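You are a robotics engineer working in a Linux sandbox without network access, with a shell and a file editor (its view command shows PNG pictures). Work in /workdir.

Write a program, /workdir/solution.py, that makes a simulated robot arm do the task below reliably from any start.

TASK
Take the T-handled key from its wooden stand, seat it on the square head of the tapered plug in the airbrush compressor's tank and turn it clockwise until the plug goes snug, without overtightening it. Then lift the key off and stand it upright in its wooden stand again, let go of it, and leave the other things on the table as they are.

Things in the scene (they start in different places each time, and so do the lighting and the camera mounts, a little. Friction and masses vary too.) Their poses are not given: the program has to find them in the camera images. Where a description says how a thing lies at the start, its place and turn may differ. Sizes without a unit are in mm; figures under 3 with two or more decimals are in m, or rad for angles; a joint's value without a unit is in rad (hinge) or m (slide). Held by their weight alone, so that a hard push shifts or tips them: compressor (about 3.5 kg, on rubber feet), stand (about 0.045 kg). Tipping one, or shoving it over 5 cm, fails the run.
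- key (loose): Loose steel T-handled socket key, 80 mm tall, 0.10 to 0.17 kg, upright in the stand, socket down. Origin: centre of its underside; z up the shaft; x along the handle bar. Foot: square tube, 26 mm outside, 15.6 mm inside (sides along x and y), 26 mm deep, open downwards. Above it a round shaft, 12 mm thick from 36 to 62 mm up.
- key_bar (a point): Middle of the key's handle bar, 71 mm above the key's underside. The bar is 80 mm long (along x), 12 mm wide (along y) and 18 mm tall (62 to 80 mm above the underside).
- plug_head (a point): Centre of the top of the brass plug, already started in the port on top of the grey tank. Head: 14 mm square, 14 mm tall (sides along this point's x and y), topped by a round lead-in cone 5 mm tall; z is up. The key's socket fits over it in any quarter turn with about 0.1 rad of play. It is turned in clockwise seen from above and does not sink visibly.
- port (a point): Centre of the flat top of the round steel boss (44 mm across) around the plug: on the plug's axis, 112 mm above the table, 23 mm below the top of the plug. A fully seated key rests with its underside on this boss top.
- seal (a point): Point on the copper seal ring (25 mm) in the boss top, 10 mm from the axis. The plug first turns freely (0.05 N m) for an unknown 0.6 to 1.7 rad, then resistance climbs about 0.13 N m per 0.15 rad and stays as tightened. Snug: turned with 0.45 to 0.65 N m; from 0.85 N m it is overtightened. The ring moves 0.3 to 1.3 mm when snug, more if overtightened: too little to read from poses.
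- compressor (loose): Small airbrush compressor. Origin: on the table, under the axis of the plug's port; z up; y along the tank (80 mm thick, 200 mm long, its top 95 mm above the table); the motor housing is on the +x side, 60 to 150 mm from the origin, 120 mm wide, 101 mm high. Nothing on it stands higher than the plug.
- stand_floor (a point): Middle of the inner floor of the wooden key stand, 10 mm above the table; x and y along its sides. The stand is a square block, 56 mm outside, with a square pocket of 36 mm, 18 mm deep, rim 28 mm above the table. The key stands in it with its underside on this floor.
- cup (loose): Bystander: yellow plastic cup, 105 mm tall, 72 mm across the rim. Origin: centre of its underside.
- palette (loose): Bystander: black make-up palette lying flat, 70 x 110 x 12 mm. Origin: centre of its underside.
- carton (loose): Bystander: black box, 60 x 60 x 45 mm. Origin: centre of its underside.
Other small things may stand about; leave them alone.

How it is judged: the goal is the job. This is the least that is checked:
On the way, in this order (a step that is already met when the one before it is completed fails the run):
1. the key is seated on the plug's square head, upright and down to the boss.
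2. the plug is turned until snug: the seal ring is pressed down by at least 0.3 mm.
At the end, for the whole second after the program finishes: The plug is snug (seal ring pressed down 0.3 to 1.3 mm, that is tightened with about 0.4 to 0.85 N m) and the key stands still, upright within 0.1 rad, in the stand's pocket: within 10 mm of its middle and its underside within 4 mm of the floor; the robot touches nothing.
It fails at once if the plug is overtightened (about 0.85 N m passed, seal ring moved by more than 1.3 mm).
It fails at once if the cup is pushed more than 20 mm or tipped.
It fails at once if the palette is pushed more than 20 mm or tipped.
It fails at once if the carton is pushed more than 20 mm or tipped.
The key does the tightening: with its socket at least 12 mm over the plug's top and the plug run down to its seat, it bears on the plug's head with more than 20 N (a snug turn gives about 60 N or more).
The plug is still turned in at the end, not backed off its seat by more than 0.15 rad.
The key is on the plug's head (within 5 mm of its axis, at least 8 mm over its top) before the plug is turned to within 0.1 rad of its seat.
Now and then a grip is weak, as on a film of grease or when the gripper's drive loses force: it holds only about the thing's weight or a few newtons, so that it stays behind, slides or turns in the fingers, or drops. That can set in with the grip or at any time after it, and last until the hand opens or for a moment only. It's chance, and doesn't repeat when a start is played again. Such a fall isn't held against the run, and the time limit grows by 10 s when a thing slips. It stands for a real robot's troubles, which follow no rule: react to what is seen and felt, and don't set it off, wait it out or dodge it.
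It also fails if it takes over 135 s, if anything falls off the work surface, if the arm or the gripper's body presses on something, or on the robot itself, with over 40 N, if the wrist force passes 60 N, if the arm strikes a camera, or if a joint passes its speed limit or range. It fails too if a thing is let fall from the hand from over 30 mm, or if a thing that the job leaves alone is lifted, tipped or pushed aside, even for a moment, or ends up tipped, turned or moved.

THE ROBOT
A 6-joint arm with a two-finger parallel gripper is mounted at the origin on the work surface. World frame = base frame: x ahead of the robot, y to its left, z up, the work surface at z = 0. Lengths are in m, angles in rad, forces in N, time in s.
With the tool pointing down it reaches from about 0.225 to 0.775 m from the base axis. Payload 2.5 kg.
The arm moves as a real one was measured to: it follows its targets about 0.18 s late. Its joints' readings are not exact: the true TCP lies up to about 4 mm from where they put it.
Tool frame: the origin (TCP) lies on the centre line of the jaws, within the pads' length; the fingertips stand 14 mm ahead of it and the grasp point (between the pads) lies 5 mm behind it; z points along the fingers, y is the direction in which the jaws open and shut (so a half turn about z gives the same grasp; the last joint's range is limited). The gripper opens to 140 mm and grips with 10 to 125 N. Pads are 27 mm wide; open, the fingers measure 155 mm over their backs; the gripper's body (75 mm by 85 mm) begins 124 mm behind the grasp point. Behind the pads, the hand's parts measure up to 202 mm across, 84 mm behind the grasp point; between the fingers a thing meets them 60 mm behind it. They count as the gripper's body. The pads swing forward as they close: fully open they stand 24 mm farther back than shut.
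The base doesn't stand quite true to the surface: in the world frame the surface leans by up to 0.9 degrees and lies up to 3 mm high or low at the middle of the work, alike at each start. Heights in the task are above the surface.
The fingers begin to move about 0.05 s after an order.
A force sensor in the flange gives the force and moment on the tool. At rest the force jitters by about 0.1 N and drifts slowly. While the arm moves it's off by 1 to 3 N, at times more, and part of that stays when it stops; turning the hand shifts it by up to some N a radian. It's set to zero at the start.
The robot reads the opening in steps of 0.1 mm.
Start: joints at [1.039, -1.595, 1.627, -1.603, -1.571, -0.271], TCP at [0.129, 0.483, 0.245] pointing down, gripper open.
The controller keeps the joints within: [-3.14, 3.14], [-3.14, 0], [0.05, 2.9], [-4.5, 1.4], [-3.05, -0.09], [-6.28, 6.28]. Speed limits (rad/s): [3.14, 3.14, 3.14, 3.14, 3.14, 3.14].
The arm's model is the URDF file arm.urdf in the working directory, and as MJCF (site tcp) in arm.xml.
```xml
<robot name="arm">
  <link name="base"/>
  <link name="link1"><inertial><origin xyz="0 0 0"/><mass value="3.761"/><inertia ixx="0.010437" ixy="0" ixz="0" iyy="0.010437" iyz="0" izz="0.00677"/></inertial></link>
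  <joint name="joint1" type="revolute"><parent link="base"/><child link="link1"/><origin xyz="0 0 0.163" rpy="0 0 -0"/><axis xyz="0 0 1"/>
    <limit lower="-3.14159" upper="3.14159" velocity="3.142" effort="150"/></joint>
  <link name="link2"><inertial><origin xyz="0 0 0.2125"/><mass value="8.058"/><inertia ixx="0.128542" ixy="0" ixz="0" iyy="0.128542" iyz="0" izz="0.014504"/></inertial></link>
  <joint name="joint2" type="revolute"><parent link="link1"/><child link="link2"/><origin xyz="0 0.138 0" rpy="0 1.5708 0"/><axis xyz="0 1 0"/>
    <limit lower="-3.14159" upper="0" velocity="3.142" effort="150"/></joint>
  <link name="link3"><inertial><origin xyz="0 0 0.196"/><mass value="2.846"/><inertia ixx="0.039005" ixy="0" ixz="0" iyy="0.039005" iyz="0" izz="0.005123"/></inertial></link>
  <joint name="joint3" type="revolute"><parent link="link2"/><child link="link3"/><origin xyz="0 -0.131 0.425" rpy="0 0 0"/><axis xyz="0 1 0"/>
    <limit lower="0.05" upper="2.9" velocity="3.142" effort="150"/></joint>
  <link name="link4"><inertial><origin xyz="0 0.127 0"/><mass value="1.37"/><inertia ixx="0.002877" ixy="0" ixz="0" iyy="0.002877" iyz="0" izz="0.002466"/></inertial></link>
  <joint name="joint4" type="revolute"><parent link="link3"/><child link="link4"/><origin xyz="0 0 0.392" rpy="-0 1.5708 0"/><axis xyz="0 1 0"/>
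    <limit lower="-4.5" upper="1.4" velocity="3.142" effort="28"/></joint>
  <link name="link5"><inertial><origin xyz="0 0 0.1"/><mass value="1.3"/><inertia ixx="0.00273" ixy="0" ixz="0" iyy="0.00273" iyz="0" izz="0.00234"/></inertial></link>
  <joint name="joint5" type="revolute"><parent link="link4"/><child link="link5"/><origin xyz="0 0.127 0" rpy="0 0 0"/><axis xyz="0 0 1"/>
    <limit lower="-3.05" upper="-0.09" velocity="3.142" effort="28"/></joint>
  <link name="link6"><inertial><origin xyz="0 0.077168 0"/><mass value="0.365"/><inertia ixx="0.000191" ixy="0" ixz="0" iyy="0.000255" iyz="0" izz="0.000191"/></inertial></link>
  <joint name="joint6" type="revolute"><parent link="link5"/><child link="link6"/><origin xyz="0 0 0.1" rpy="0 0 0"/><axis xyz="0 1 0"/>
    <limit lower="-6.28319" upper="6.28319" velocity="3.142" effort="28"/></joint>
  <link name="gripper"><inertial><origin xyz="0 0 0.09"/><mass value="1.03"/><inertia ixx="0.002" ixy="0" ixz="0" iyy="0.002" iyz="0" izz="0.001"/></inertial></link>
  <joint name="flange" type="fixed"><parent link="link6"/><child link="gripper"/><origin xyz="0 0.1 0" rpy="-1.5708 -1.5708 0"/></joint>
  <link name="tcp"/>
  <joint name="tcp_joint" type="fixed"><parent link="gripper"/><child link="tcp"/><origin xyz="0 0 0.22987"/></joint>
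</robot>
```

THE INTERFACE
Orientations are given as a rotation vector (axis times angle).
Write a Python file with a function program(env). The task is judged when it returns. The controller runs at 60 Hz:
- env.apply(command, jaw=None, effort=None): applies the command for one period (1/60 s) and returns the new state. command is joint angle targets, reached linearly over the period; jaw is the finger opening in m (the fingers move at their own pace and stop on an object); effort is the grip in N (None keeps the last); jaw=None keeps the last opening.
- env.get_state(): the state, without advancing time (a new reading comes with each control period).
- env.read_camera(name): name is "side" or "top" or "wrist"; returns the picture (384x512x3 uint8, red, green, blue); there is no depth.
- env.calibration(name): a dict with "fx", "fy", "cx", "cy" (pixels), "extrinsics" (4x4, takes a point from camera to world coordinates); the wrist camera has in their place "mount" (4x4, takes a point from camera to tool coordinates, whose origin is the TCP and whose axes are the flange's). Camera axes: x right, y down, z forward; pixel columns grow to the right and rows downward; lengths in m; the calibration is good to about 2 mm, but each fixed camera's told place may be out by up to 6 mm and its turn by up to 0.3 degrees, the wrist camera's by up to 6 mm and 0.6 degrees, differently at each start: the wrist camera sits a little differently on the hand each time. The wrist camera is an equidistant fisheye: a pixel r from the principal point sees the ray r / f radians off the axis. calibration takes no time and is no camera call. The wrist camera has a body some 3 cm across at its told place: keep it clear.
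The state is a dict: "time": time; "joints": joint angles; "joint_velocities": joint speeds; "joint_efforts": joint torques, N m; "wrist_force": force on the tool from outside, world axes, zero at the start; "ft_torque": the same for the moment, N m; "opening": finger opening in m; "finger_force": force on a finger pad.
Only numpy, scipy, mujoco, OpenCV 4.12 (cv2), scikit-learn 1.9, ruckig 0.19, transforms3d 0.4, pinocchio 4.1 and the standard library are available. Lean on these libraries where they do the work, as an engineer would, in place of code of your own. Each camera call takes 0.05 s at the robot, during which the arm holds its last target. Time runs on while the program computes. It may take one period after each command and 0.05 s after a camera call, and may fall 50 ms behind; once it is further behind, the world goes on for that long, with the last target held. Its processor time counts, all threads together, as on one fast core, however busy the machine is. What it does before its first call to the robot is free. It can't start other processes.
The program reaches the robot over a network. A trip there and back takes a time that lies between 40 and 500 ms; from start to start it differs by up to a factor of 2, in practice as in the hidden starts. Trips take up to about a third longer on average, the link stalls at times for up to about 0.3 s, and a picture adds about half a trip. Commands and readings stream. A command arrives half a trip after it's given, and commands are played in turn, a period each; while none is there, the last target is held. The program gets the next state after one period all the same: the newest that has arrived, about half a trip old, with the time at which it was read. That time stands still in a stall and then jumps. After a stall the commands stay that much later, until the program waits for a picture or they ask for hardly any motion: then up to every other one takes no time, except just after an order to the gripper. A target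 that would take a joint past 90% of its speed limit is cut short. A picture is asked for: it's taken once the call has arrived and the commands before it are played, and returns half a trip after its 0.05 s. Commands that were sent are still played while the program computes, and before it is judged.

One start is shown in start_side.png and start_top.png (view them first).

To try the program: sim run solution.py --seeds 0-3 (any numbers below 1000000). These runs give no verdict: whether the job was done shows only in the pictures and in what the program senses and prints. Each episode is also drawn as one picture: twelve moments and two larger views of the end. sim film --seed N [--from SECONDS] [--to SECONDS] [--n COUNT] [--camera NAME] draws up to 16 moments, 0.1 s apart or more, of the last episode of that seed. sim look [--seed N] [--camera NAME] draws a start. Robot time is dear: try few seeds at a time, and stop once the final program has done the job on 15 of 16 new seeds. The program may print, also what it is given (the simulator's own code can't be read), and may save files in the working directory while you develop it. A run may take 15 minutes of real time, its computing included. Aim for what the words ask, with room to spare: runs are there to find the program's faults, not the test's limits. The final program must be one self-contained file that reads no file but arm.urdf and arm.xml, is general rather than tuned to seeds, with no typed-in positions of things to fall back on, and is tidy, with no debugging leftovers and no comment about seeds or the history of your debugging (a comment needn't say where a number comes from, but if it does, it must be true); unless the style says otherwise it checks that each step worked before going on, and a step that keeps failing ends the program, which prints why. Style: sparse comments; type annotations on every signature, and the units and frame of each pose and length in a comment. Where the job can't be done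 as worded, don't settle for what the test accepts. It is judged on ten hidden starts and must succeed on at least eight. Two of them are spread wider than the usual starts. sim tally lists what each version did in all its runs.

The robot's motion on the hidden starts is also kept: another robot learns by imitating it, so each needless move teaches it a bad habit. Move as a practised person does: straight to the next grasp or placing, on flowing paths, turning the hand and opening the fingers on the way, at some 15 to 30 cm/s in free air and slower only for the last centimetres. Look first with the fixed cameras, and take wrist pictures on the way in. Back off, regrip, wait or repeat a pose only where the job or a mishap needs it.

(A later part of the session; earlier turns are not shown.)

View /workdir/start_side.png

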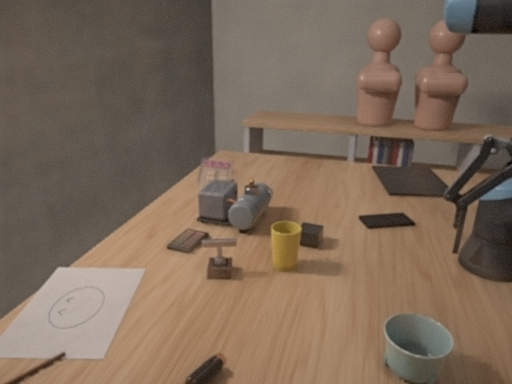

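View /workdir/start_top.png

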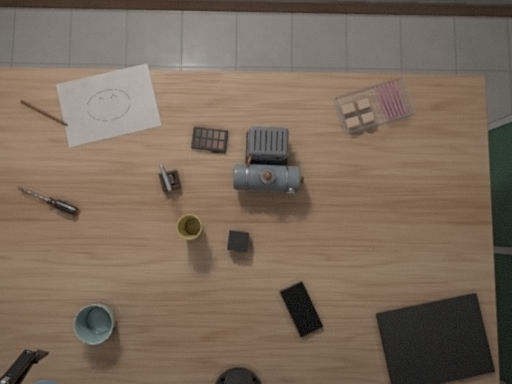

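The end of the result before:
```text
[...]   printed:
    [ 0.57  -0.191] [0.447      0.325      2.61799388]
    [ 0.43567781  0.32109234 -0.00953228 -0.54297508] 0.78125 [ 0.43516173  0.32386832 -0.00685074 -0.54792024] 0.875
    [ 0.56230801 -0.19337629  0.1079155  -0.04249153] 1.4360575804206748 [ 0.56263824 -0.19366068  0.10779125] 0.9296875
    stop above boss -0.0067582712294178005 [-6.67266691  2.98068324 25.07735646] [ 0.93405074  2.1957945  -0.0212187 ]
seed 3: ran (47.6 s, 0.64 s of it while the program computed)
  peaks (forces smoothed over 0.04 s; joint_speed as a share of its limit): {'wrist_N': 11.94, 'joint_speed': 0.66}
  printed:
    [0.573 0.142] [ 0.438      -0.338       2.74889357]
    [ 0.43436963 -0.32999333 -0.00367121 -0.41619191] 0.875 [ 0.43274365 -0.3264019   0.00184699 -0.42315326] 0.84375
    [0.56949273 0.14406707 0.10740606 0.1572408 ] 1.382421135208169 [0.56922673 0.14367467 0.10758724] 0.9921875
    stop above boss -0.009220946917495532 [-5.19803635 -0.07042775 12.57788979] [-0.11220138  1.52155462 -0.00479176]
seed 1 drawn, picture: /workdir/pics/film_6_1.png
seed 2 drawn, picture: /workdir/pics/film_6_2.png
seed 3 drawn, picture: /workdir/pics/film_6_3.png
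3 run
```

```bash
cd /workdir; OMP_NUM_THREADS=1 python dev/t1.py | tail -24; cat > dev/t3.py <<'E'
import sys;sys.path.insert(0,'dev');from infra import *;from plot import *;import glob,pickle,cv2
for n,f in enumerate(sorted(glob.glob('data/col*'))[1:]):
    d=pickle.load(open(f,'rb'));L=[l for l in d['log'] if l[2]['time']>d['pics'][-1]['st']['time']+1.5]
    t=np.array([l[2]['time'] for l in L]);g=lambda k:np.array([l[2][k] for l in L]);T=np.array([fk(l[2]['joints']) for l in L])
    plot(t,[('z',T[:,2,3]*1e3),('yaw',np.arctan2(T[:,1,0],T[:,0,0])),('F',g('wrist_force')-g('wrist_force')[30]),('M',g('ft_torque')[:,:2]-g('ft_torque')[30,:2]),('Tz',np.c_[g('ft_torque')[:,2]-g('ft_torque')[30,2],np.clip(g('joint_efforts')[:,5],-.1,.7)])],'data/p%d.png'%n,H=125)
cv2.imwrite('data/m2.png',np.vstack([cv2.imread('data/p%d.png'%n) for n in range(3)]))
E
python dev/t3.py
cat > dev/t4.py <<'E'
import sys;sys.path.insert(0,'/workdir/dev')
from tex import *
import see
from multiprocessing import Pool
def f(a):
    d=pickle.load(open(a[0],'rb'));M,_=see.true_mount(d['pics'][0]['im'].astype('f4'),d['cal'])
    p=np.r_[M[:3,3]-M0[:3,3],Rot.from_matrix(M[:3,:3]@M0[:3,:3].T).as_rotvec()]
    x,e=texcal(d,a[1],p);A=mount(x[:6])@np.linalg.inv(M)
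    return a[1][0],((x[:6]-p)*1e3).round(2),(x[6:]*1e3).round(1),(see.moved(A,np.array([[0,0,0],[0,0,.06]]))*1e3).round(2).ravel(),round(e,2)
for r in Pool(4).map(f,[(g,t) for g in sorted(glob.glob('data/col*')) for t in (['k0','k1','k2','k4'],['p0','p1','p2','p3','p4'])]):print(*r)
E
OMP_NUM_THREADS=1 python dev/t4.py
```

View /workdir/data/m2.png

```text
data/col_179921475031.pkl [2.03 4.35 0.87] 0.9791666666666666 0.012346744537353516
k1 [ 500.59 -275.52   -1.49 -133.25] 0.66 [ 498.52 -275.67   -0.21 -172.96] 0.88 0.019
k2 [ 502.77 -274.34   -1.62 -110.29] 0.88 [ 501.35 -270.47    3.93 -164.17] 0.88 0.018
k4 [ 501.67 -273.84   -2.28 -108.65] 0.88 [ 499.53 -271.86    3.68 -134.89] 0.78 0.020
k0 [ 501.92 -274.28   -4.48 -122.9 ] 0.81 [ 500.04 -270.95    4.42 -166.88] 0.81 0.020
p1 [ 552.28  221.85  112.   -172.47] 1.12 [552.38 221.33 106.53] 0.99 0.055
p2 [ 551.69  221.07  112.   -159.46] 1.18 [551.67 220.9  106.8 ] 0.98 0.061
p0 [ 552.37  221.39  112.   -170.51] 1.17 [551.86 221.48 106.01] 0.97 0.057
data/col_179921475894.pkl [-0.66 -0.38  2.49] 0.9930555555555556 0.01128530502319336
k1 [ 432.31 -332.29   -0.85 -418.44] 0.66 [ 430.85 -330.     -0.69 -453.36] 0.94 0.020
k2 [ 426.9  -346.05    0.64 -466.66] 0.59 [ 429.12 -339.6     9.48   64.62] 0.28 0.021
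k4 [ 433.75 -329.87   -2.37 -413.72] 0.81 [ 432.96 -327.48    0.64 -437.63] 0.88 0.026
k0 [ 434.37 -329.99   -3.67 -416.19] 0.88 [ 432.74 -326.4     1.85 -423.15] 0.84 0.021
p1 [569.8  143.9  112.   180.79] 1.20 [569.15 143.16 106.18] 1.00 0.055
p2 [569.07 143.72 112.   158.18] 1.26 [568.85 143.52 107.72] 1.00 0.056
p0 [569.93 143.94 112.   146.77] 1.32 [569.2  143.68 107.41] 0.99 0.059
data/col_179921477777.pkl [ 4.01 -0.23 -0.99] 1.0 0.0123443603515625
k1 [ 435.28  321.38   -7.27 -544.89] 0.72 [ 434.7   320.94   -8.24 -567.02] 0.97 0.021
k2 [ 426.93  306.82   -3.1  -541.33] 0.75 [ 437.16  319.58    8.28 -584.35] 0.81 0.019
k4 [ 435.42  321.21   -5.94 -528.32] 0.88 [ 436.33  322.56   -5.31 -559.19] 0.97 0.017
k0 [ 435.68  321.09   -9.53 -542.98] 0.78 [ 435.16  323.87   -6.85 -547.92] 0.88 0.019
p1 [ 562.61 -196.22  112.     -8.49] 1.47 [ 562.35 -196.75  109.26] 0.97 0.055
p2 [ 562.2  -193.87  112.    -16.73] 1.41 [ 562.11 -194.2   110.2 ] 0.96 0.054
p0 [ 562.84 -193.42  112.    -48.96] 1.37 [ 562.65 -193.66  107.92] 0.92 0.055
k0 [-0.85  0.04 -4.32 -0.41  3.   -1.99] [  0.9  -8.8 -19.5] [-0.25  0.28 -4.09 -0.07  0.3  55.91] 0.54
p0 [-1.56  0.19 -0.08  0.2   3.62 -3.42] [ 0.3 -4.8 -8.1] [-0.86  0.41  0.18 -0.64  0.39 60.18] 0.56
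k0 [-2.2  -1.    5.43 -3.67  5.93 -5.47] [ -9.3  -2.2 -25.5] [-1.07  0.17  5.93 -0.71  0.39 65.93] 0.82
p0 [ 0.83  0.   -0.17 -1.08 -1.1  12.13] [ -27.9   -9.5 -161.5] [ 0.86 -0.66 -0.23  0.79 -0.6  59.77] 0.52
k0 [-3.13 -0.36 -2.12 -3.14  7.52 -0.91] [ -1.9 -14.1 -20.8] [-1.58  0.36 -1.54 -1.13  0.55 58.45] 0.95
p0 [ -0.73  -0.42  -1.87  -2.22  -0.02 -14.74] [ -23.   -18.2 -150.8] [-0.97  1.09 -1.83 -0.97  1.23 58.17] 0.48
k0 [-0.78 -1.31 -3.04 -3.21  0.23 -4.15] [ -6.8 -10.  -25.5] [-0.8  -0.31 -2.97 -0.78 -0.12 57.03] 0.87
p0 [ 1.46 -0.1  -2.23  0.11 -6.95 12.21] [ -26.3  -44.5 -137.3] [ 0.19 -1.05 -2.76 -0.22 -1.06 57.24] 0.71
```

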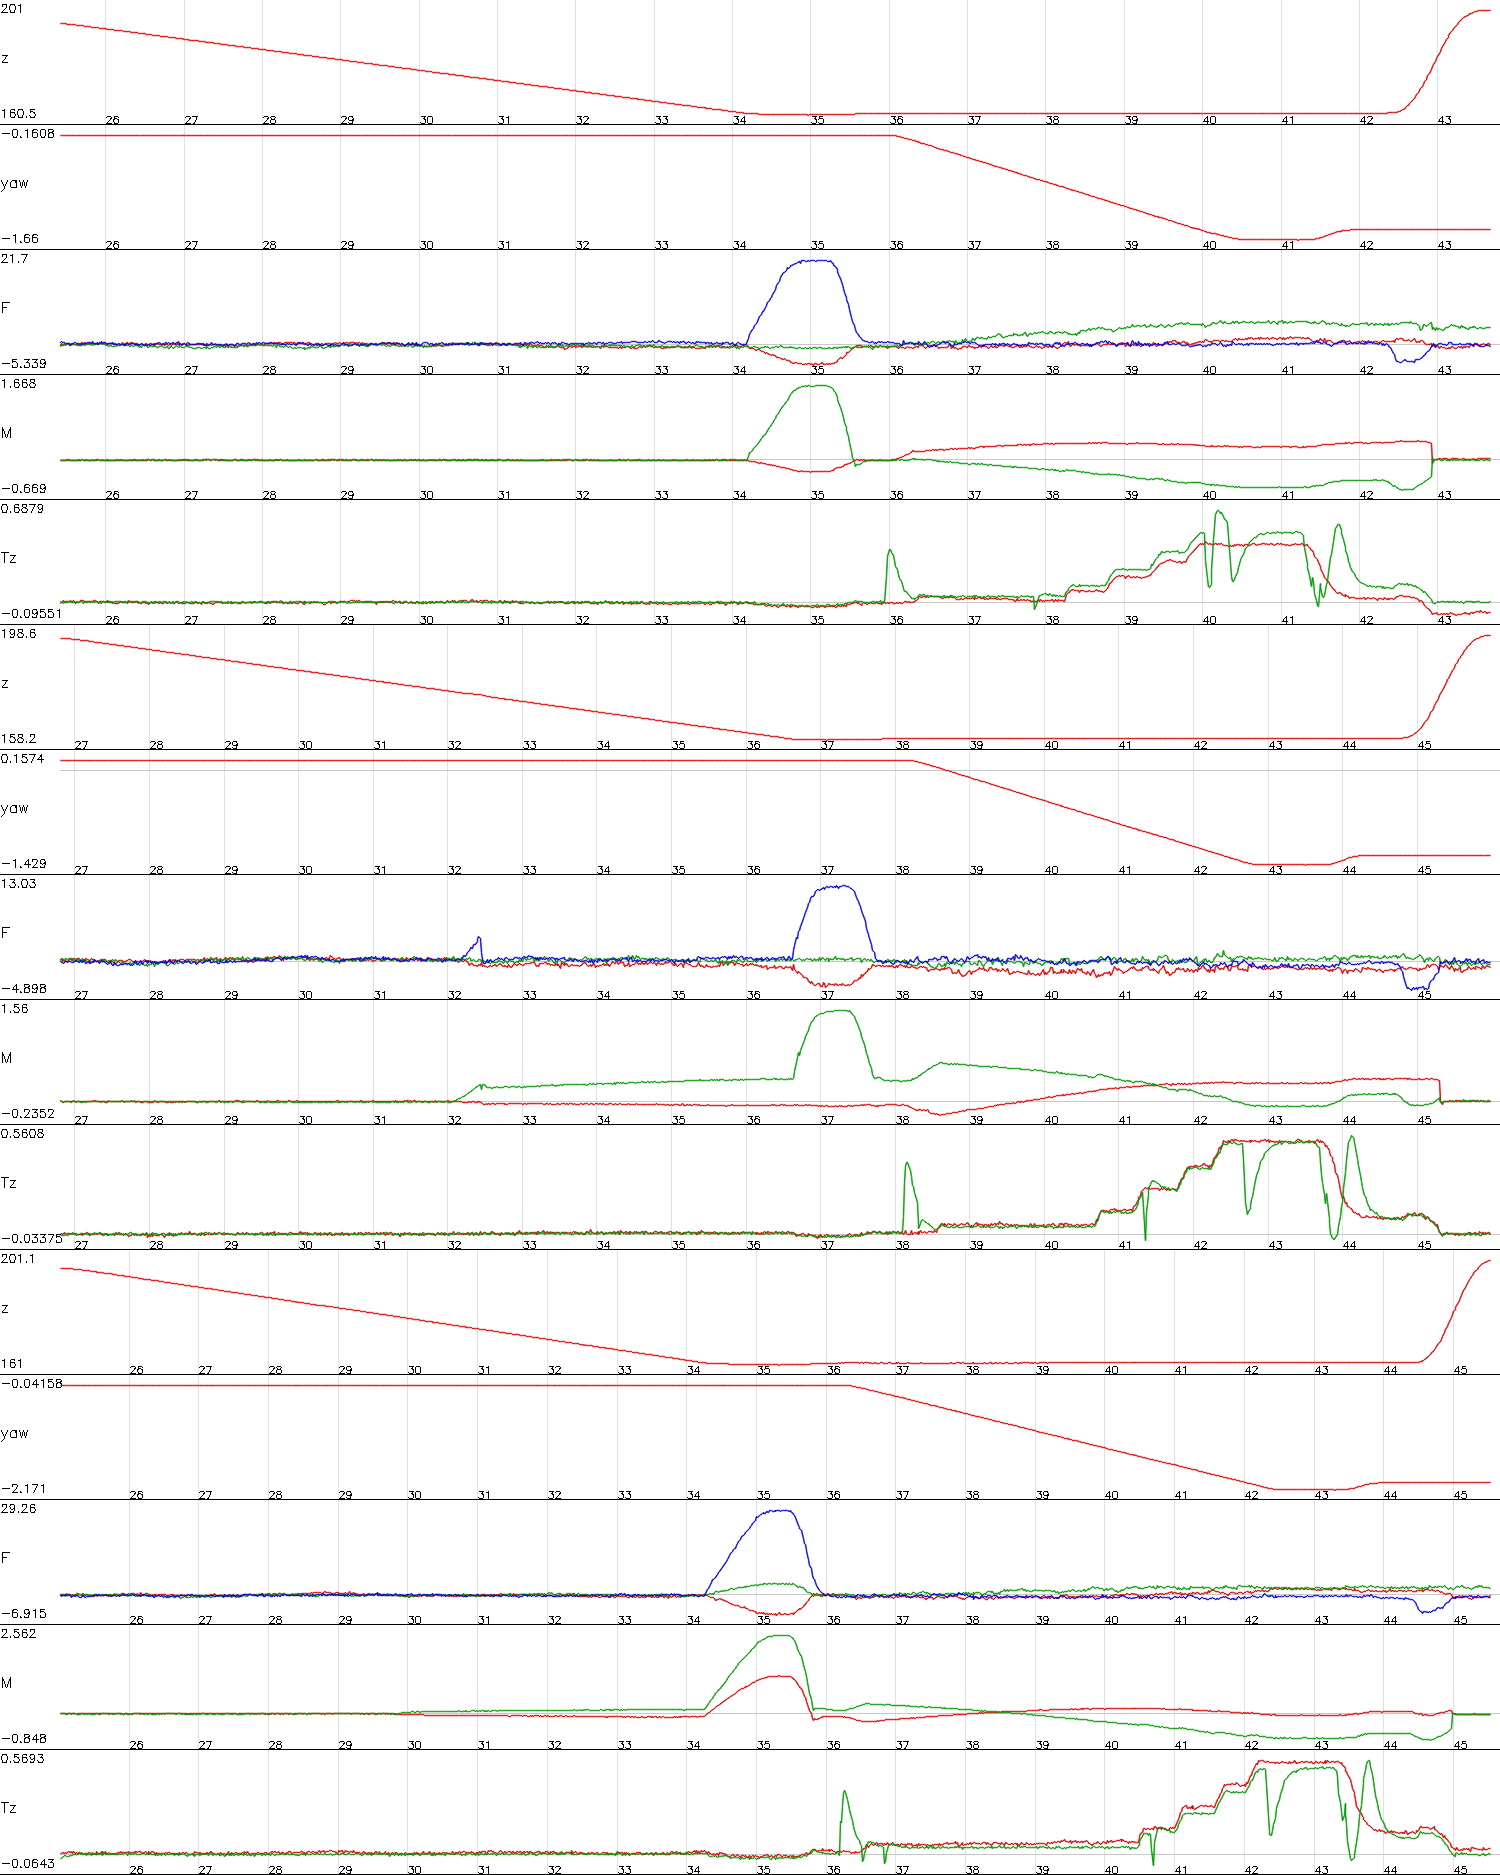

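```bash
cd /workdir; cat > dev/t2.py <<'E'
exec(open('dev/t1.py').read().split('for f in')[0])
from draw import *
ts=[]
for f in sorted(glob.glob('data/col*'))[1:]:
  d=pickle.load(open(f,'rb'));M,fo=true_mount(d['pics'][0]['im'].astype('f4'),d['cal'])
  for p in d['pics'][1:]:
    v=View(p['im'].astype('f4'),d['cal'],fk(p['st']['joints'])@M,True)
    if p['tag'] in('k0',):
        s,a=fit_stand(v,np.r_[d['key'][:2],0,d['key'][2]],0.02,0.4);k,b=fit_key(v,np.r_[s[:2],s[2]+.01,d['key'][2]],0.008,0.3)
        pl=[(T4(s),box(.028,.028,.028),(0,255,0)),(T4(s),box(.028,.028,0),(0,255,255)),(T4(k),box(.039,.005,.08),(0,0,255))]
        ts.append(tile(v,s[:3]+[0,0,.06],pl,80,3));ts.append(tile(v,s[:3]+[0,0,.06],[],80,3,img=v.greyness()*2+50))
    if p['tag'] in('p0',):
        k=p['p']-[0,0,.053,0]
        pl=[(T4(k),box(.039,.005,.08),(0,0,255)),(T4(k),box(.013,.013,.0),(0,255,0))]
        ts.append(tile(v,k[:3]+[0,0,.06],pl,80,3));ts.append(tile(v,k[:3]+[0,0,.06],[],80,3,img=v.greyness()*2+50))
sheet(ts,'data/m.png')
E
python dev/t2.py
```

View /workdir/data/m.png

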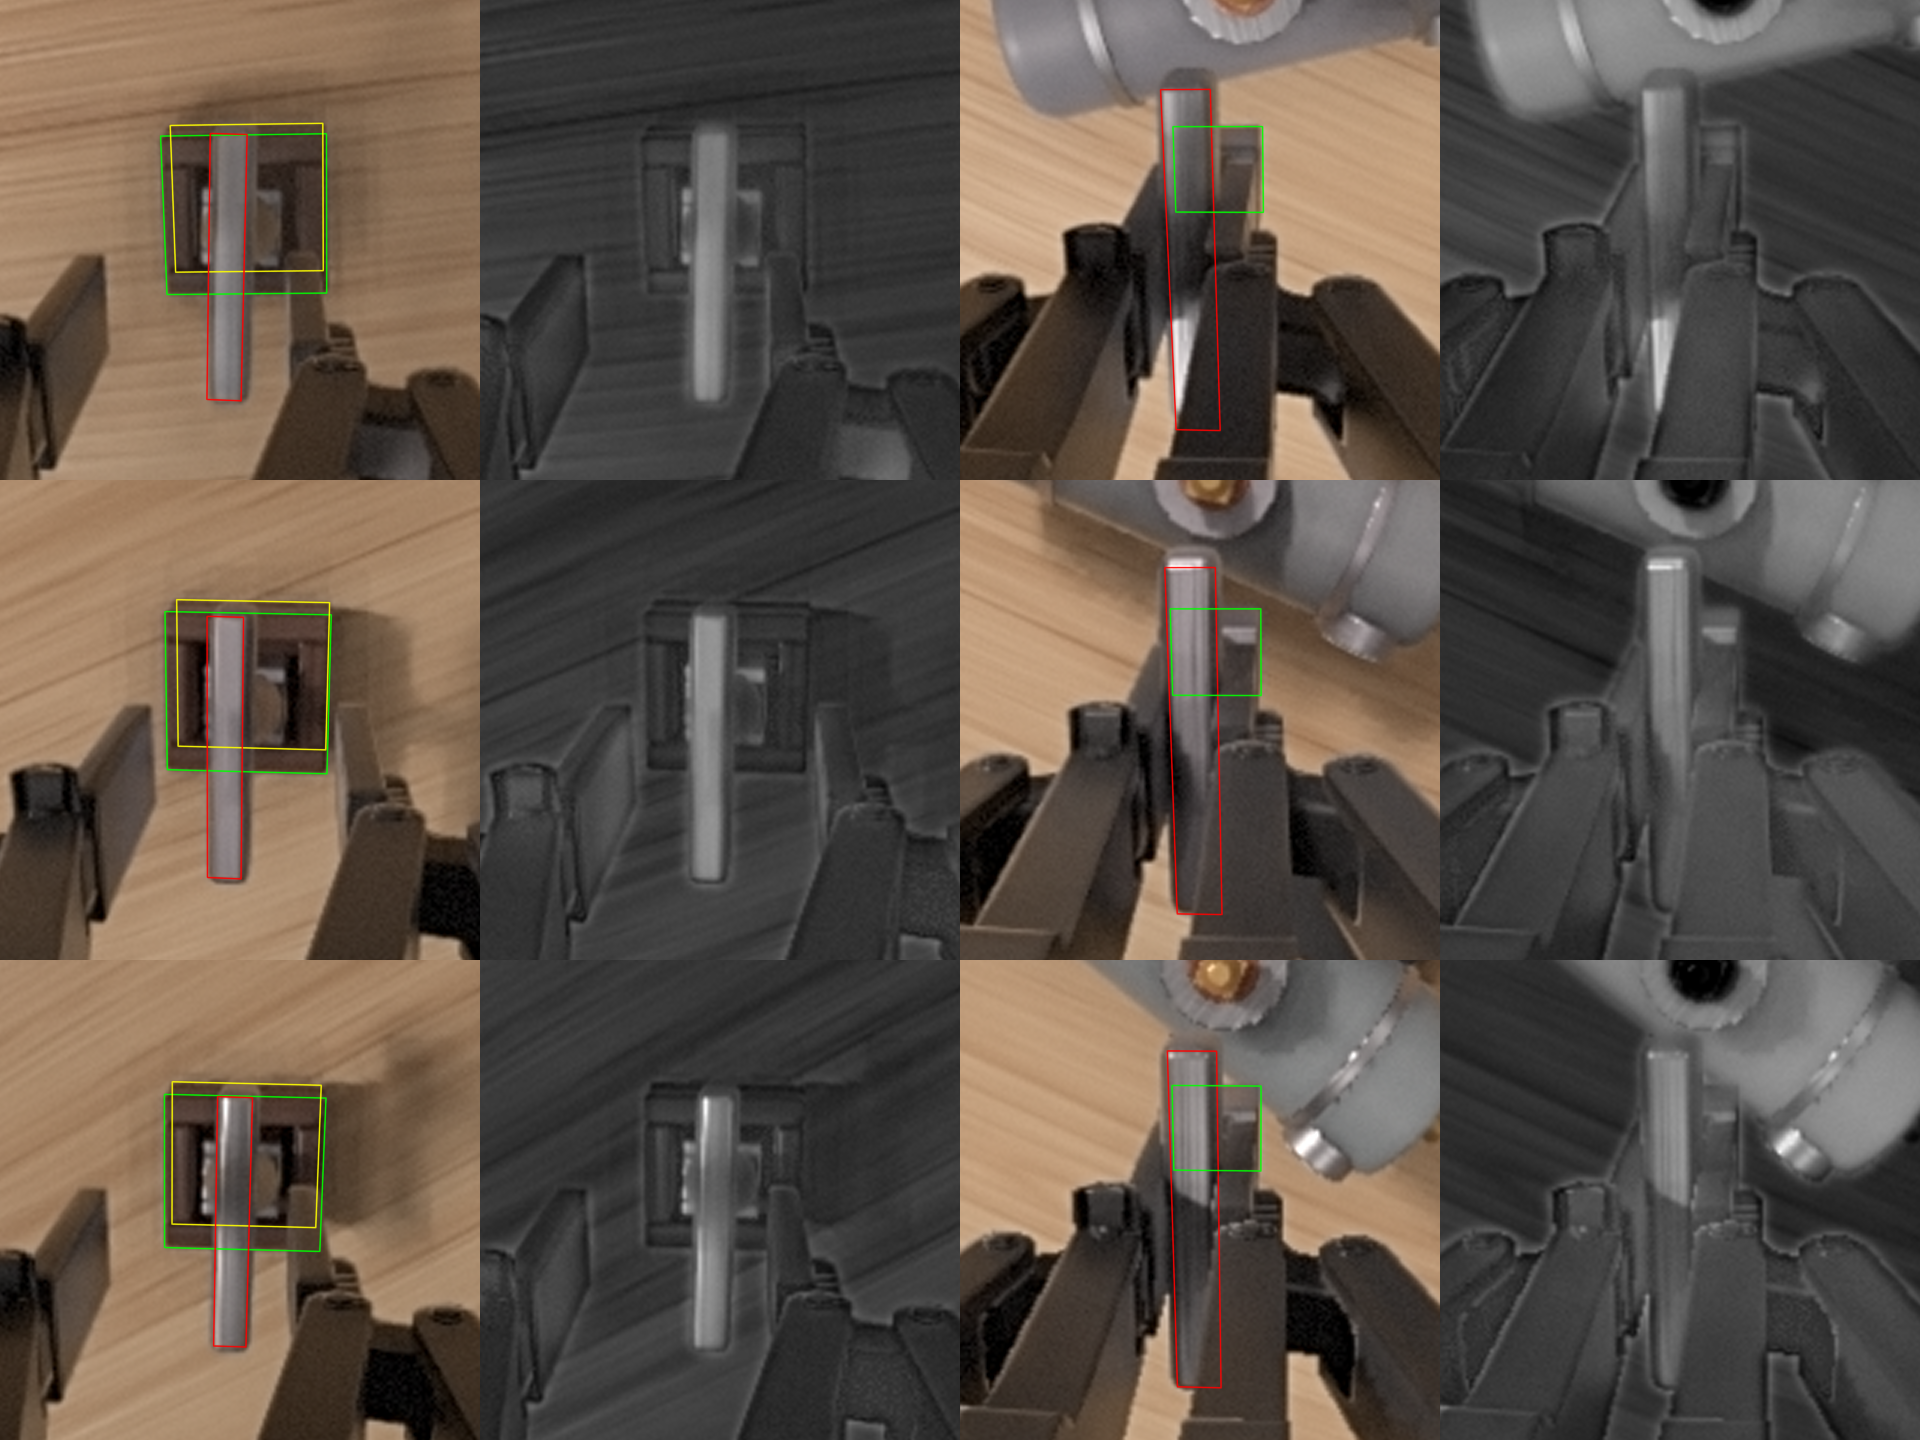

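```bash
cd /workdir; cat > dev/t5.py <<'E'
exec(open('dev/t1.py').read().split('for f in')[0])
from plot import plot
rows=[]
xs=np.arange(-.05,.05,.0002)
for f in sorted(glob.glob('data/col*'))[1:]:
  d=pickle.load(open(f,'rb'));M,fo=true_mount(d['pics'][0]['im'].astype('f4'),d['cal']);P={p['tag']:p for p in d['pics']}
  V=lambda t:View(P[t]['im'].astype('f4'),d['cal'],fk(P[t]['st']['joints'])@M,True)
  v=V('k0');s,a=fit_stand(v,np.r_[d['key'][:2],0,d['key'][2]],0.02,0.4);k,b=fit_key(v,np.r_[s[:2],s[2]+.01,d['key'][2]],0.008,0.3)
  o=[]
  for t,kk in (('k0',k),('g1',P['g1']['p']-[0,0,.06,0]),('p0',P['p0']['p']-[0,0,.06,0])):
    v=V(t);pts=moved(frame(np.r_[kk[:3],0,0,kk[3]]),np.c_[xs,xs*0+.003,xs*0+.08]);o.append(lookup(v.greyness(),v.project(pts)[None])[0])
  rows.append((f[-8:],np.array(o).T))
  print([ (round(l[2]['time'],2),round(l[0][2]*1e3,1),l[2]['wrist_force'][2].round(1),l[2]['opening']) for l in d['log'] if P['k0']['t0']<l[2]['time']<P['g1']['t0']][30:150:6])
plot(xs*1e3,rows,'data/m2.png',H=300)
E
python dev/t5.py | sed 's/np.float64//g'
```

View /workdir/data/m2.png

```text
[(13.25, (64.4), (2.0), 0.044982), (13.35, (64.4), (0.5), 0.044982), (13.45, (64.4), (-0.0), 0.044982), (13.56, (64.4), (-0.5), 0.044982), (13.66, (64.4), (-0.2), 0.044982), (13.76, (64.4), (-0.0), 0.039102), (13.86, (64.4), (-0.4), 0.014405999999999999), (13.95, (64.4), (3.7), 0.010731), (14.05, (64.4), (4.0), 0.010731), (14.16, (64.4), (4.3), 0.010731), (14.26, (64.4), (4.2), 0.010731), (14.36, (65.7), (4.4), 0.010731), (14.46, (71.5), (3.9), 0.010731), (14.55, (83.5), (4.1), 0.010731), (14.65, (101.5), (-1.3), 0.010731), (14.76, (124.1), (-2.5), 0.010731), (14.85, (148.9), (-1.9), 0.010731), (14.96, (173.3), (-2.7), 0.010731), (15.06, (194.5), (-2.3), 0.010731), (15.15, (210.6), (-2.4), 0.010731)]
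[(14.15, (61.8), (0.7), 0.044982), (14.25, (61.8), (0.3), 0.044982), (14.35, (61.8), (-0.6), 0.044982), (14.45, (61.8), (-2.1), 0.044982), (14.54, (61.8), (-1.7), 0.044982), (14.66, (61.8), (-1.0), 0.044982), (14.75, (61.8), (-1.0), 0.037044), (14.85, (61.8), (4.0), 0.012348), (14.96, (61.8), (3.3), 0.010877999999999999), (15.06, (61.8), (4.0), 0.010877999999999999), (15.15, (61.9), (3.9), 0.010877999999999999), (15.25, (63.1), (4.0), 0.010877999999999999), (15.35, (68.8), (3.7), 0.010877999999999999), (15.45, (80.6), (3.8), 0.010877999999999999), (15.55, (98.3), (3.4), 0.010877999999999999), (15.64, (120.7), (-1.9), 0.010877999999999999), (15.75, (145.5), (-2.7), 0.010877999999999999), (15.85, (170.1), (-3.6), 0.010877999999999999), (15.93, (191.9), (-2.4), 0.010877999999999999), (16.04, (208.7), (-3.3), 0.010877999999999999)]
[(12.37, (53.2), (0.2), 0.044982), (12.48, (53.1), (1.0), 0.044982), (12.58, (53.1), (0.7), 0.044982), (12.68, (53.1), (0.6), 0.044982), (12.78, (53.1), (-0.3), 0.044982), (12.88, (53.1), (-1.0), 0.044982), (12.97, (53.1), (-0.5), 0.044982), (13.07, (53.1), (-0.7), 0.044982), (13.18, (53.1), (-0.2), 0.018522), (13.28, (53.1), (4.8), 0.010877999999999999), (13.37, (53.1), (4.9), 0.010877999999999999), (13.48, (53.6), (5.3), 0.010877999999999999), (13.57, (57.1), (5.1), 0.010877999999999999), (13.68, (66.1), (5.4), 0.010877999999999999), (13.78, (80.9), (5.4), 0.010877999999999999), (13.86, (100.9), (5.1), 0.010877999999999999), (13.97, (124.5), (1.5), 0.010877999999999999), (14.07, (149.5), (-1.6), 0.010877999999999999), (14.17, (173.5), (-1.8), 0.010877999999999999), (14.27, (194.3), (-2.8), 0.010877999999999999)]
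```

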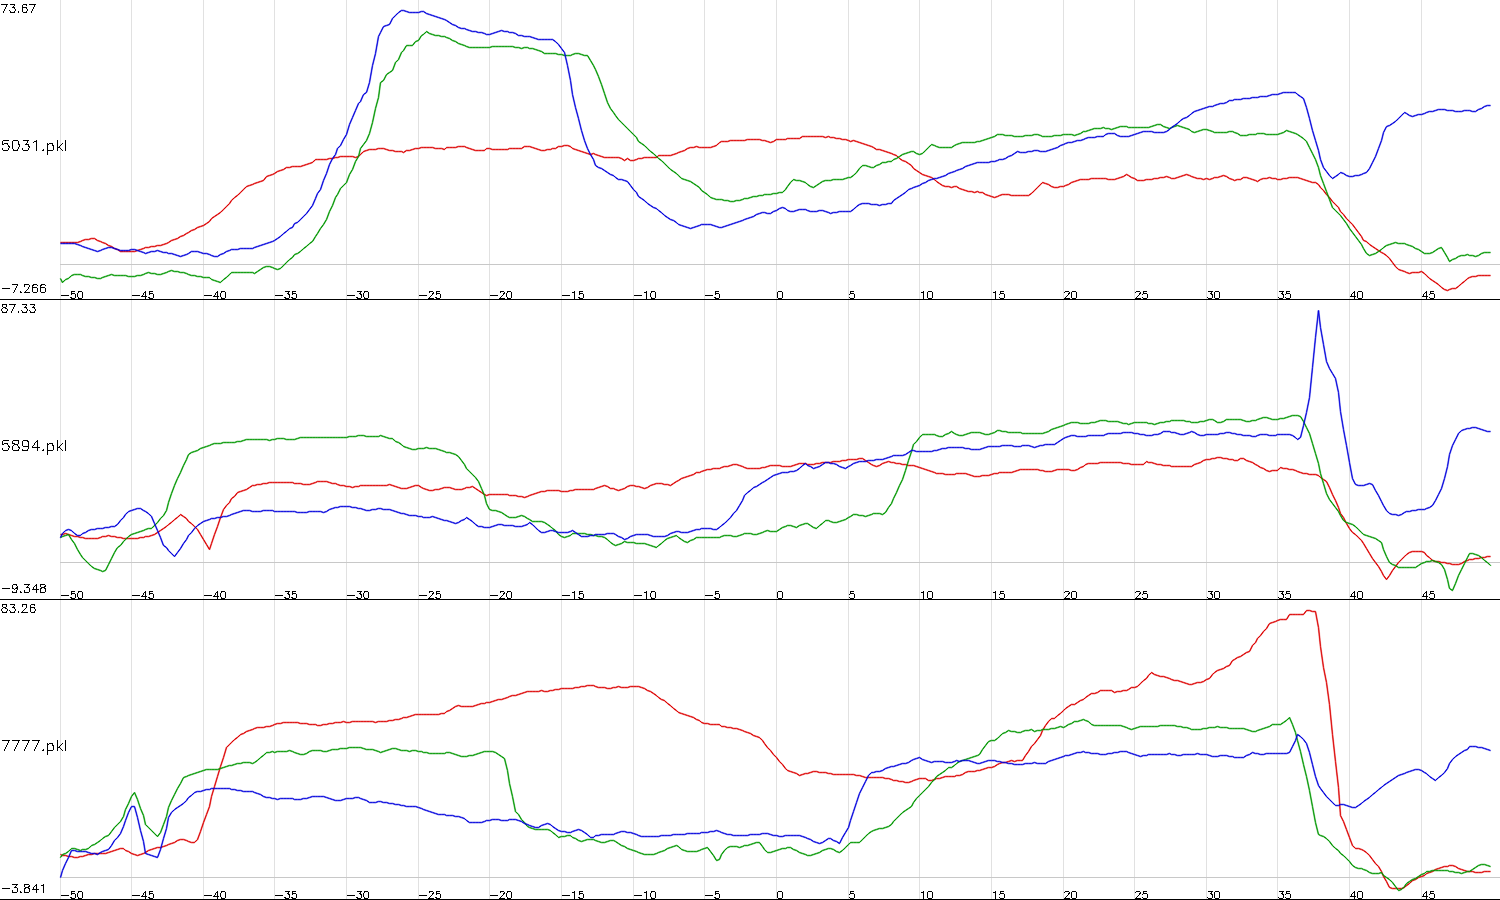

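```bash
cd /workdir; cat > dev/t6.py <<'E'
exec(open('dev/t1.py').read().split('for f in')[0])
for f in sorted(glob.glob('data/col*'))[1:]:
  d=pickle.load(open(f,'rb'));P={p['tag']:p for p in d['pics']};p=P['k0']
  print('pic',p['t0'],p['st']['time'],(fk(p['st']['joints'])[:3,3]-p['p'][:3])*1e3)
  L=[l for l in d['log'] if p['t0']-.3<l[2]['time']<p['st']['time']+.1]
  for l in L[::3]:print(round(l[2]['time'],3),(l[0][:3]-p['p'][:3])*1e3,(fk(l[2]['joints'])[:3,3]-p['p'][:3])*1e3)
  L=[l for l in d['log'] if p['st']['time']+.1<l[2]['time']<p['st']['time']+1.4]
  print([(round(l[2]['time'],2),round(float(l[0][2]-L[-1][0][2])*1e3,2),round(float(fk(l[2]['joints'])[2,3]-L[-1][0][2])*1e3,2)) for l in L[::3]])
E
python dev/t6.py
```

```text
pic 12.3417 12.7417 [-0.13  0.11  0.13]
12.042 [-0.9   0.9   1.36] [-37.3   37.43  56.84]
12.092 [-0.13  0.13  0.19] [-32.37  32.5   49.5 ]
12.133 [0. 0. 0.] [-27.94  28.06  42.85]
12.183 [0. 0. 0.] [-22.52  22.61  34.62]
12.242 [0. 0. 0.] [-16.47  16.51  25.32]
12.283 [0. 0. 0.] [-12.59  12.61  19.27]
12.342 [0. 0. 0.] [-8.08  8.04 12.16]
12.792 [-0.01 -0.04 -0.52] [-0.07  0.07  0.07]
[(12.86, 55.32, 60.61), (12.91, 47.86, 60.59), (12.96, 37.77, 60.59), (13.01, 26.51, 60.59), (13.06, 15.85, 60.55), (13.11, 7.38, 60.25), (13.16, 2.15, 58.88), (13.21, 0.16, 55.67), (13.25, 0.0, 51.19), (13.31, 0.0, 42.56), (13.35, 0.0, 35.16), (13.41, 0.0, 24.76), (13.45, 0.0, 18.01), (13.49, 0.0, 12.33), (13.56, 0.0, 6.2), (13.61, 0.0, 3.53), (13.66, 0.0, 2.02), (13.71, 0.0, 1.13), (13.76, 0.0, 0.64), (13.8, 0.0, 0.39), (13.86, 0.0, 0.21), (13.91, 0.0, 0.39), (13.95, 0.0, 0.38), (14.01, 0.0, 0.37), (14.05, 0.0, 0.37), (14.1, 0.0, 0.37)]
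pic 13.0833 13.6333 [-0.08  0.07  0.08]
12.792 [-0.9   0.9   1.36] [-44.32  44.31  67.02]
12.842 [-0.13  0.13  0.19] [-40.85  40.84  61.98]
12.9 [0. 0. 0.] [-35.79  35.74  54.47]
12.925 [0. 0. 0.] [-33.45  33.39  50.9 ]
12.992 [0. 0. 0.] [-26.72  26.62  40.8 ]
13.042 [0. 0. 0.] [-21.46  21.35  32.86]
13.083 [0. 0. 0.] [-17.21  17.09  26.36]
13.683 [-0.04  0.1  -0.54] [-0.04  0.05  0.04]
13.717 [-0.3   0.67 -3.66] [-0.03  0.03  0.03]
[(13.76, 57.68, 63.18), (13.8, 49.9, 63.16), (13.84, 39.38, 63.16), (13.9, 27.64, 63.16), (13.95, 16.52, 63.16), (14.0, 7.7, 63.15), (14.05, 2.24, 63.12), (14.09, 0.17, 62.91), (14.15, 0.0, 61.34), (14.2, 0.0, 58.01), (14.25, 0.0, 52.27), (14.29, 0.0, 45.76), (14.35, 0.0, 34.89), (14.39, 0.0, 26.9), (14.45, 0.0, 16.89), (14.5, 0.0, 10.48), (14.54, 0.0, 6.73), (14.6, 0.0, 3.51), (14.66, 0.0, 1.87), (14.71, 0.0, 1.05), (14.75, 0.0, 0.65), (14.8, 0.0, 0.36), (14.85, 0.0, 0.23), (14.9, 0.0, 0.36), (14.96, 0.0, 0.35), (15.0, 0.0, 0.36)]
pic 11.1833 11.8583 [-0.06  0.05  0.07]
10.883 [-0.9   0.9   1.36] [-48.7   48.85  73.28]
10.95 [-0.13  0.13  0.19] [-46.31  46.59  69.83]
10.992 [0. 0. 0.] [-43.95  44.33  66.41]
11.042 [0. 0. 0.] [-40.25  40.76  60.96]
11.1 [0. 0. 0.] [-34.9   35.53  52.94]
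11.142 [0. 0. 0.] [-30.58  31.28  46.51]
11.183 [0. 0. 0.] [-26.05  26.77  39.71]
11.908 [-0.08 -0.01 -0.51] [-0.03  0.02  0.04]
[(11.97, 68.35, 71.87), (12.0, 61.85, 71.86), (12.05, 52.08, 71.86), (12.11, 40.12, 71.85), (12.16, 27.59, 71.86), (12.21, 16.21, 71.86), (12.27, 7.44, 71.85), (12.32, 2.14, 71.85), (12.35, 0.16, 71.84), (12.42, 0.0, 71.52), (12.46, 0.0, 70.43), (12.51, 0.0, 67.56), (12.57, 0.0, 61.48), (12.62, 0.0, 53.9), (12.67, 0.0, 44.7), (12.69, 0.0, 39.99), (12.76, 0.0, 27.5), (12.81, 0.0, 18.85), (12.87, 0.0, 10.99), (12.88, 0.0, 9.32), (12.97, 0.0, 3.75), (13.0, 0.0, 2.57), (13.05, 0.0, 1.49), (13.11, 0.0, 0.76), (13.17, 0.0, 0.39), (13.22, 0.0, 0.23)]
```

```bash
cd /workdir; python - <<'E'
s=open('dev/see.py').read()
s=s.replace("(0.039, 0.003), (0.039, -0.003)","(0.0382, 0.003), (0.0382, -0.003)").replace("(-0.039, -0.003), (-0.039, 0.003)","(-0.0382, -0.003), (-0.0382, 0.003)").replace("0.005), (0.035, 0.005)","0.0047), (0.035, 0.0047)").replace("-0.005), (-0.035, -0.005)","-0.0047), (-0.035, -0.0047)")
s=s.replace("np.array([0.01, 0.01, 0.003, 1e-5, 1e-5, 0.2]), 5.0)","np.array([0.01, 0.01, 0.0006, 1e-5, 1e-5, 0.2]), 5.0)")
a=s.index("    port = refine(np.r_[centre, 0.0])")
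s=s[:a]+'''    port = refine(np.r_[centre, 0.0])
    rim = outline([(0.0214 * np.cos(a), 0.0214 * np.sin(a), 0) for a in np.linspace(0, -2 * np.pi, 16, endpoint=False)])
    boss, found = fit_edges(view, -view.brightness(), rim, np.r_[port[:3], 0, 0, 0], [STILL] * 6,
                            np.array([0.01, 0.01, 0.01, 1e-5, 1e-5, 1e-5]), 10.0)
    tries = [np.r_[boss[:3], yaw] for yaw in np.linspace(0, np.pi / 2, 10, endpoint=False)]
    return refine(min(tries, key=lambda port: np.sum(misfit(port) ** 2))), found


def survey(view: View) -> tuple[Array, list[Array]]:
    """From the top camera: the boss top (x, y, z) and likely stands (x, y, z, bar yaw), best first; m, rad, world."""
    step = 0.003
    xy = grid(np.array([0.5, 0.0]), 0.66, step)[100:-100]
    reachable = abs(np.linalg.norm(xy, axis=-1) - 0.5) < 0.3
    high, low, bars = (view.plan(xy, height) + 12 for height in (BOSS_TOP + 0.01, 0.024, BAR_TOP))
    wood = np.median(low[::4, ::4].reshape(-1, 3), 0)

    def coolness(colours: Array) -> Array:
        return np.log(colours[..., 2] / colours[..., 0] * (wood[0] / wood[2]))

    cool = np.clip(coolness(high), -0.3, 0.45)
    paint = np.clip(cool / 0.35, 0, 1) * np.clip((high[..., 2] / wood[2] - 0.55) / 0.2, 0, 1)
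    score = (ring_mean(cool, 0.016, 0.033, step) - ring_mean(cool, 0, 0.009, step)) * ring_mean(paint, 0.02, 0.04, step)
    port = xy.reshape(-1, 2)[(score * reachable).argmax()]

    light = np.log(np.maximum(low[..., 0], 0.4 * wood[0]))
    dark = np.maximum(ring_mean(light, 0.045, 0.055, step) - ring_mean(light, 0, 0.028, step), 0)
    steel = np.minimum(bars[..., 2] / wood[2] - bars[..., 0] / wood[0], 0.5)
    patch, yaws, ridges = grid(np.zeros(2), 0.042, step), np.linspace(0, np.pi, 16, endpoint=False), []
    for yaw in yaws:
        along, across = patch @ [np.cos(yaw), np.sin(yaw)], patch @ [-np.sin(yaw), np.cos(yaw)]
        strips = [(abs(along) < 0.036) * np.clip(2 - abs(across - side) / step, 0, 1) for side in (0, -0.014, 0.014)]
        bar, left, right = (cv2.filter2D(steel, -1, strip / strip.sum()) for strip in strips)
        ridges.append(bar - np.maximum(left, right))
    score = np.max(ridges, 0) * dark * reachable * (np.linalg.norm(xy - port, axis=-1) > 0.07)
    stands = []
    for _ in range(3):
        best = np.unravel_index(score.argmax(), score.shape)
        stands.append(np.r_[xy[best], 0.0, yaws[np.argmax([ridge[best] for ridge in ridges])], score[best]])
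        score[np.linalg.norm(xy - xy[best], axis=-1) < 0.05] = 0
    return np.r_[port, BOSS_TOP], stands
'''
s=s.replace("and how clearly the square shows","and the share of its rim found")
open('dev/see.py','w').write(s)
E
cat > dev/t7.py <<'E'
exec(open('dev/t1.py').read().split('for f in')[0])
cal=pickle.load(open(sorted(glob.glob('data/cap*'))[0],'rb'))['top_cal'];out=[];R=[]
for s in range(80):
    v=View(cv2.imread(f'data/top/{s}.png')[...,::-1].astype('f4'),cal,cal['extrinsics'],False);t=time.time()
    p,st=survey(v);k=st[0];R.append((k[4]/st[1][4],k[4],s,time.time()-t,*st[1][:2]))
    g=-grid(np.zeros(2),.06,.0015)[:80,:80];c,sn=np.cos(k[3]),np.sin(k[3])
    out.append(np.hstack([v.plan(g+p[:2],.122),v.plan(g@[[c,sn],[-sn,c]]+k[:2],.08)]))
print(np.array(sorted(R)[:8]).round(3))
cv2.imwrite('data/m.png',np.vstack([np.hstack(out[i:i+8]) for i in range(0,80,8)])[...,::-1].astype('u1'))
E
OMP_NUM_THREADS=1 python dev/t7.py
```

View /workdir/data/m.png

```text
[[ 1.02  0.08 63.    0.26  0.57  0.56]
 [ 1.19  0.08 59.    0.26  0.57  0.55]
 [ 1.25  0.11  3.    0.27  0.6   0.5 ]
 [ 1.48  0.07 72.    0.25  0.56  0.51]
 [ 1.53  0.1  22.    0.24  0.56  0.52]
 [ 1.57  0.07 24.    0.23  0.57  0.51]
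 [ 1.91  0.14 47.    0.27  0.57  0.52]
 [ 1.95  0.09 49.    0.26  0.55  0.5 ]]
```

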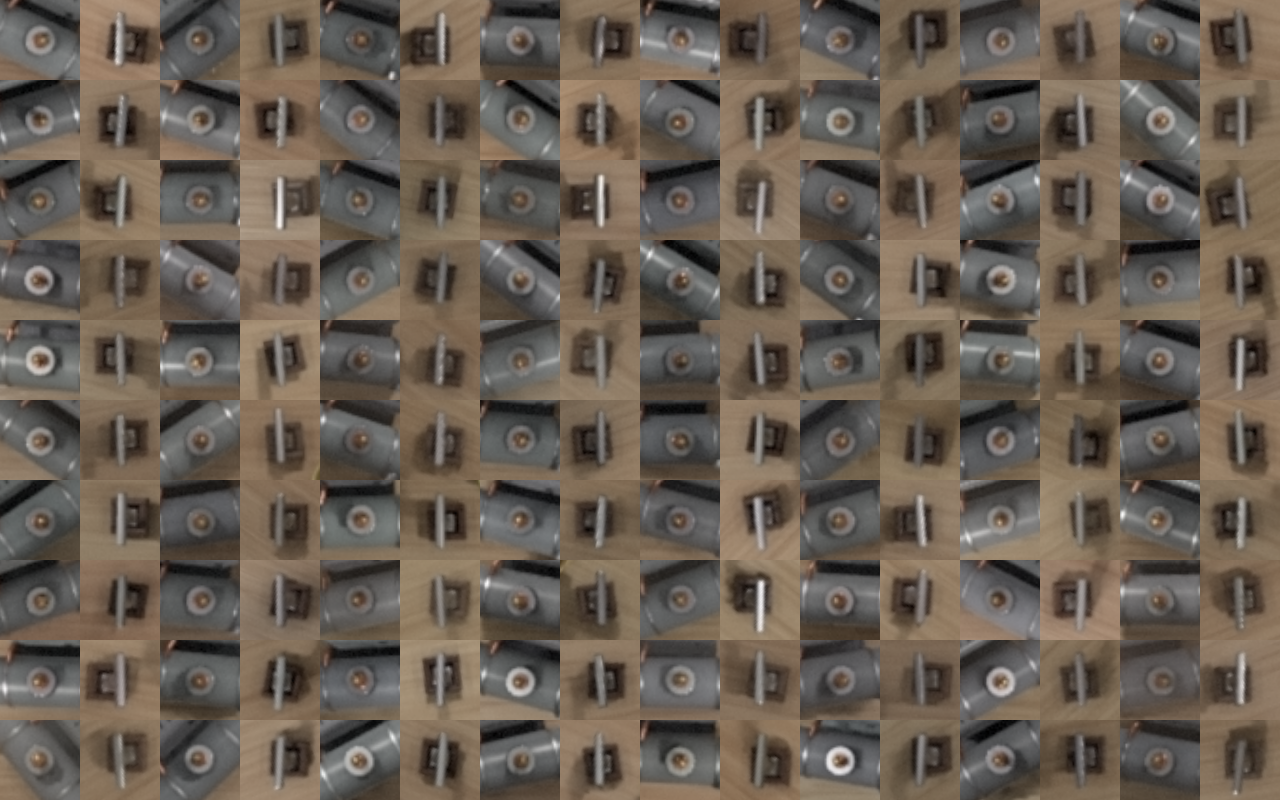

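```bash
cd /workdir; python - <<'E'
s=open('dev/see.py').read()
s=s.replace("""    light = np.log(np.maximum(low[..., 0], 0.4 * wood[0]))
    dark = np.maximum(ring_mean(light, 0.045, 0.055, step) - ring_mean(light, 0, 0.028, step), 0)
""","""    woody = (low[..., 0] - low[..., 2]) / (wood[0] - wood[2])
    block = cv2.dilate(woody, cv2.getStructuringElement(cv2.MORPH_ELLIPSE, (13, 13)))
    dark = np.maximum(ring_mean(woody, 0.045, 0.055, step) - block, 0)
""")
open('dev/see.py','w').write(s)
E
OMP_NUM_THREADS=1 python dev/t7.py; python - <<'E'
import sys;sys.path.insert(0,'/workdir/dev');from infra import *;from plot import *;import glob,pickle,cv2
d=pickle.load(open(sorted(glob.glob('/workdir/data/col*'))[1],'rb'));L=[l for l in d['log'] if l[2]['time']>13.95]
t=np.array([l[2]['time'] for l in L]);g=lambda k:np.array([l[2][k] for l in L])
plot(t,[('op',g('opening')*1e3),('ff',g('finger_force')),('tz',g('ft_torque')[:,2])],'/workdir/data/m2.png')
E
```

View /workdir/data/m2.png

```text
[[ 1.48  0.08 54.    0.21  0.39  0.23]
 [ 1.74  0.08  4.    0.25  0.44 -0.19]
 [ 1.82  0.08 35.    0.26  0.43  0.02]
 [ 1.97  0.11 33.    0.26  0.48  0.29]
 [ 2.02  0.08 24.    0.27  0.49  0.37]
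 [ 2.09  0.09 70.    0.27  0.53 -0.38]
 [ 2.12  0.09 32.    0.25  0.64  0.38]
 [ 2.29  0.09  5.    0.27  0.48  0.24]]
```

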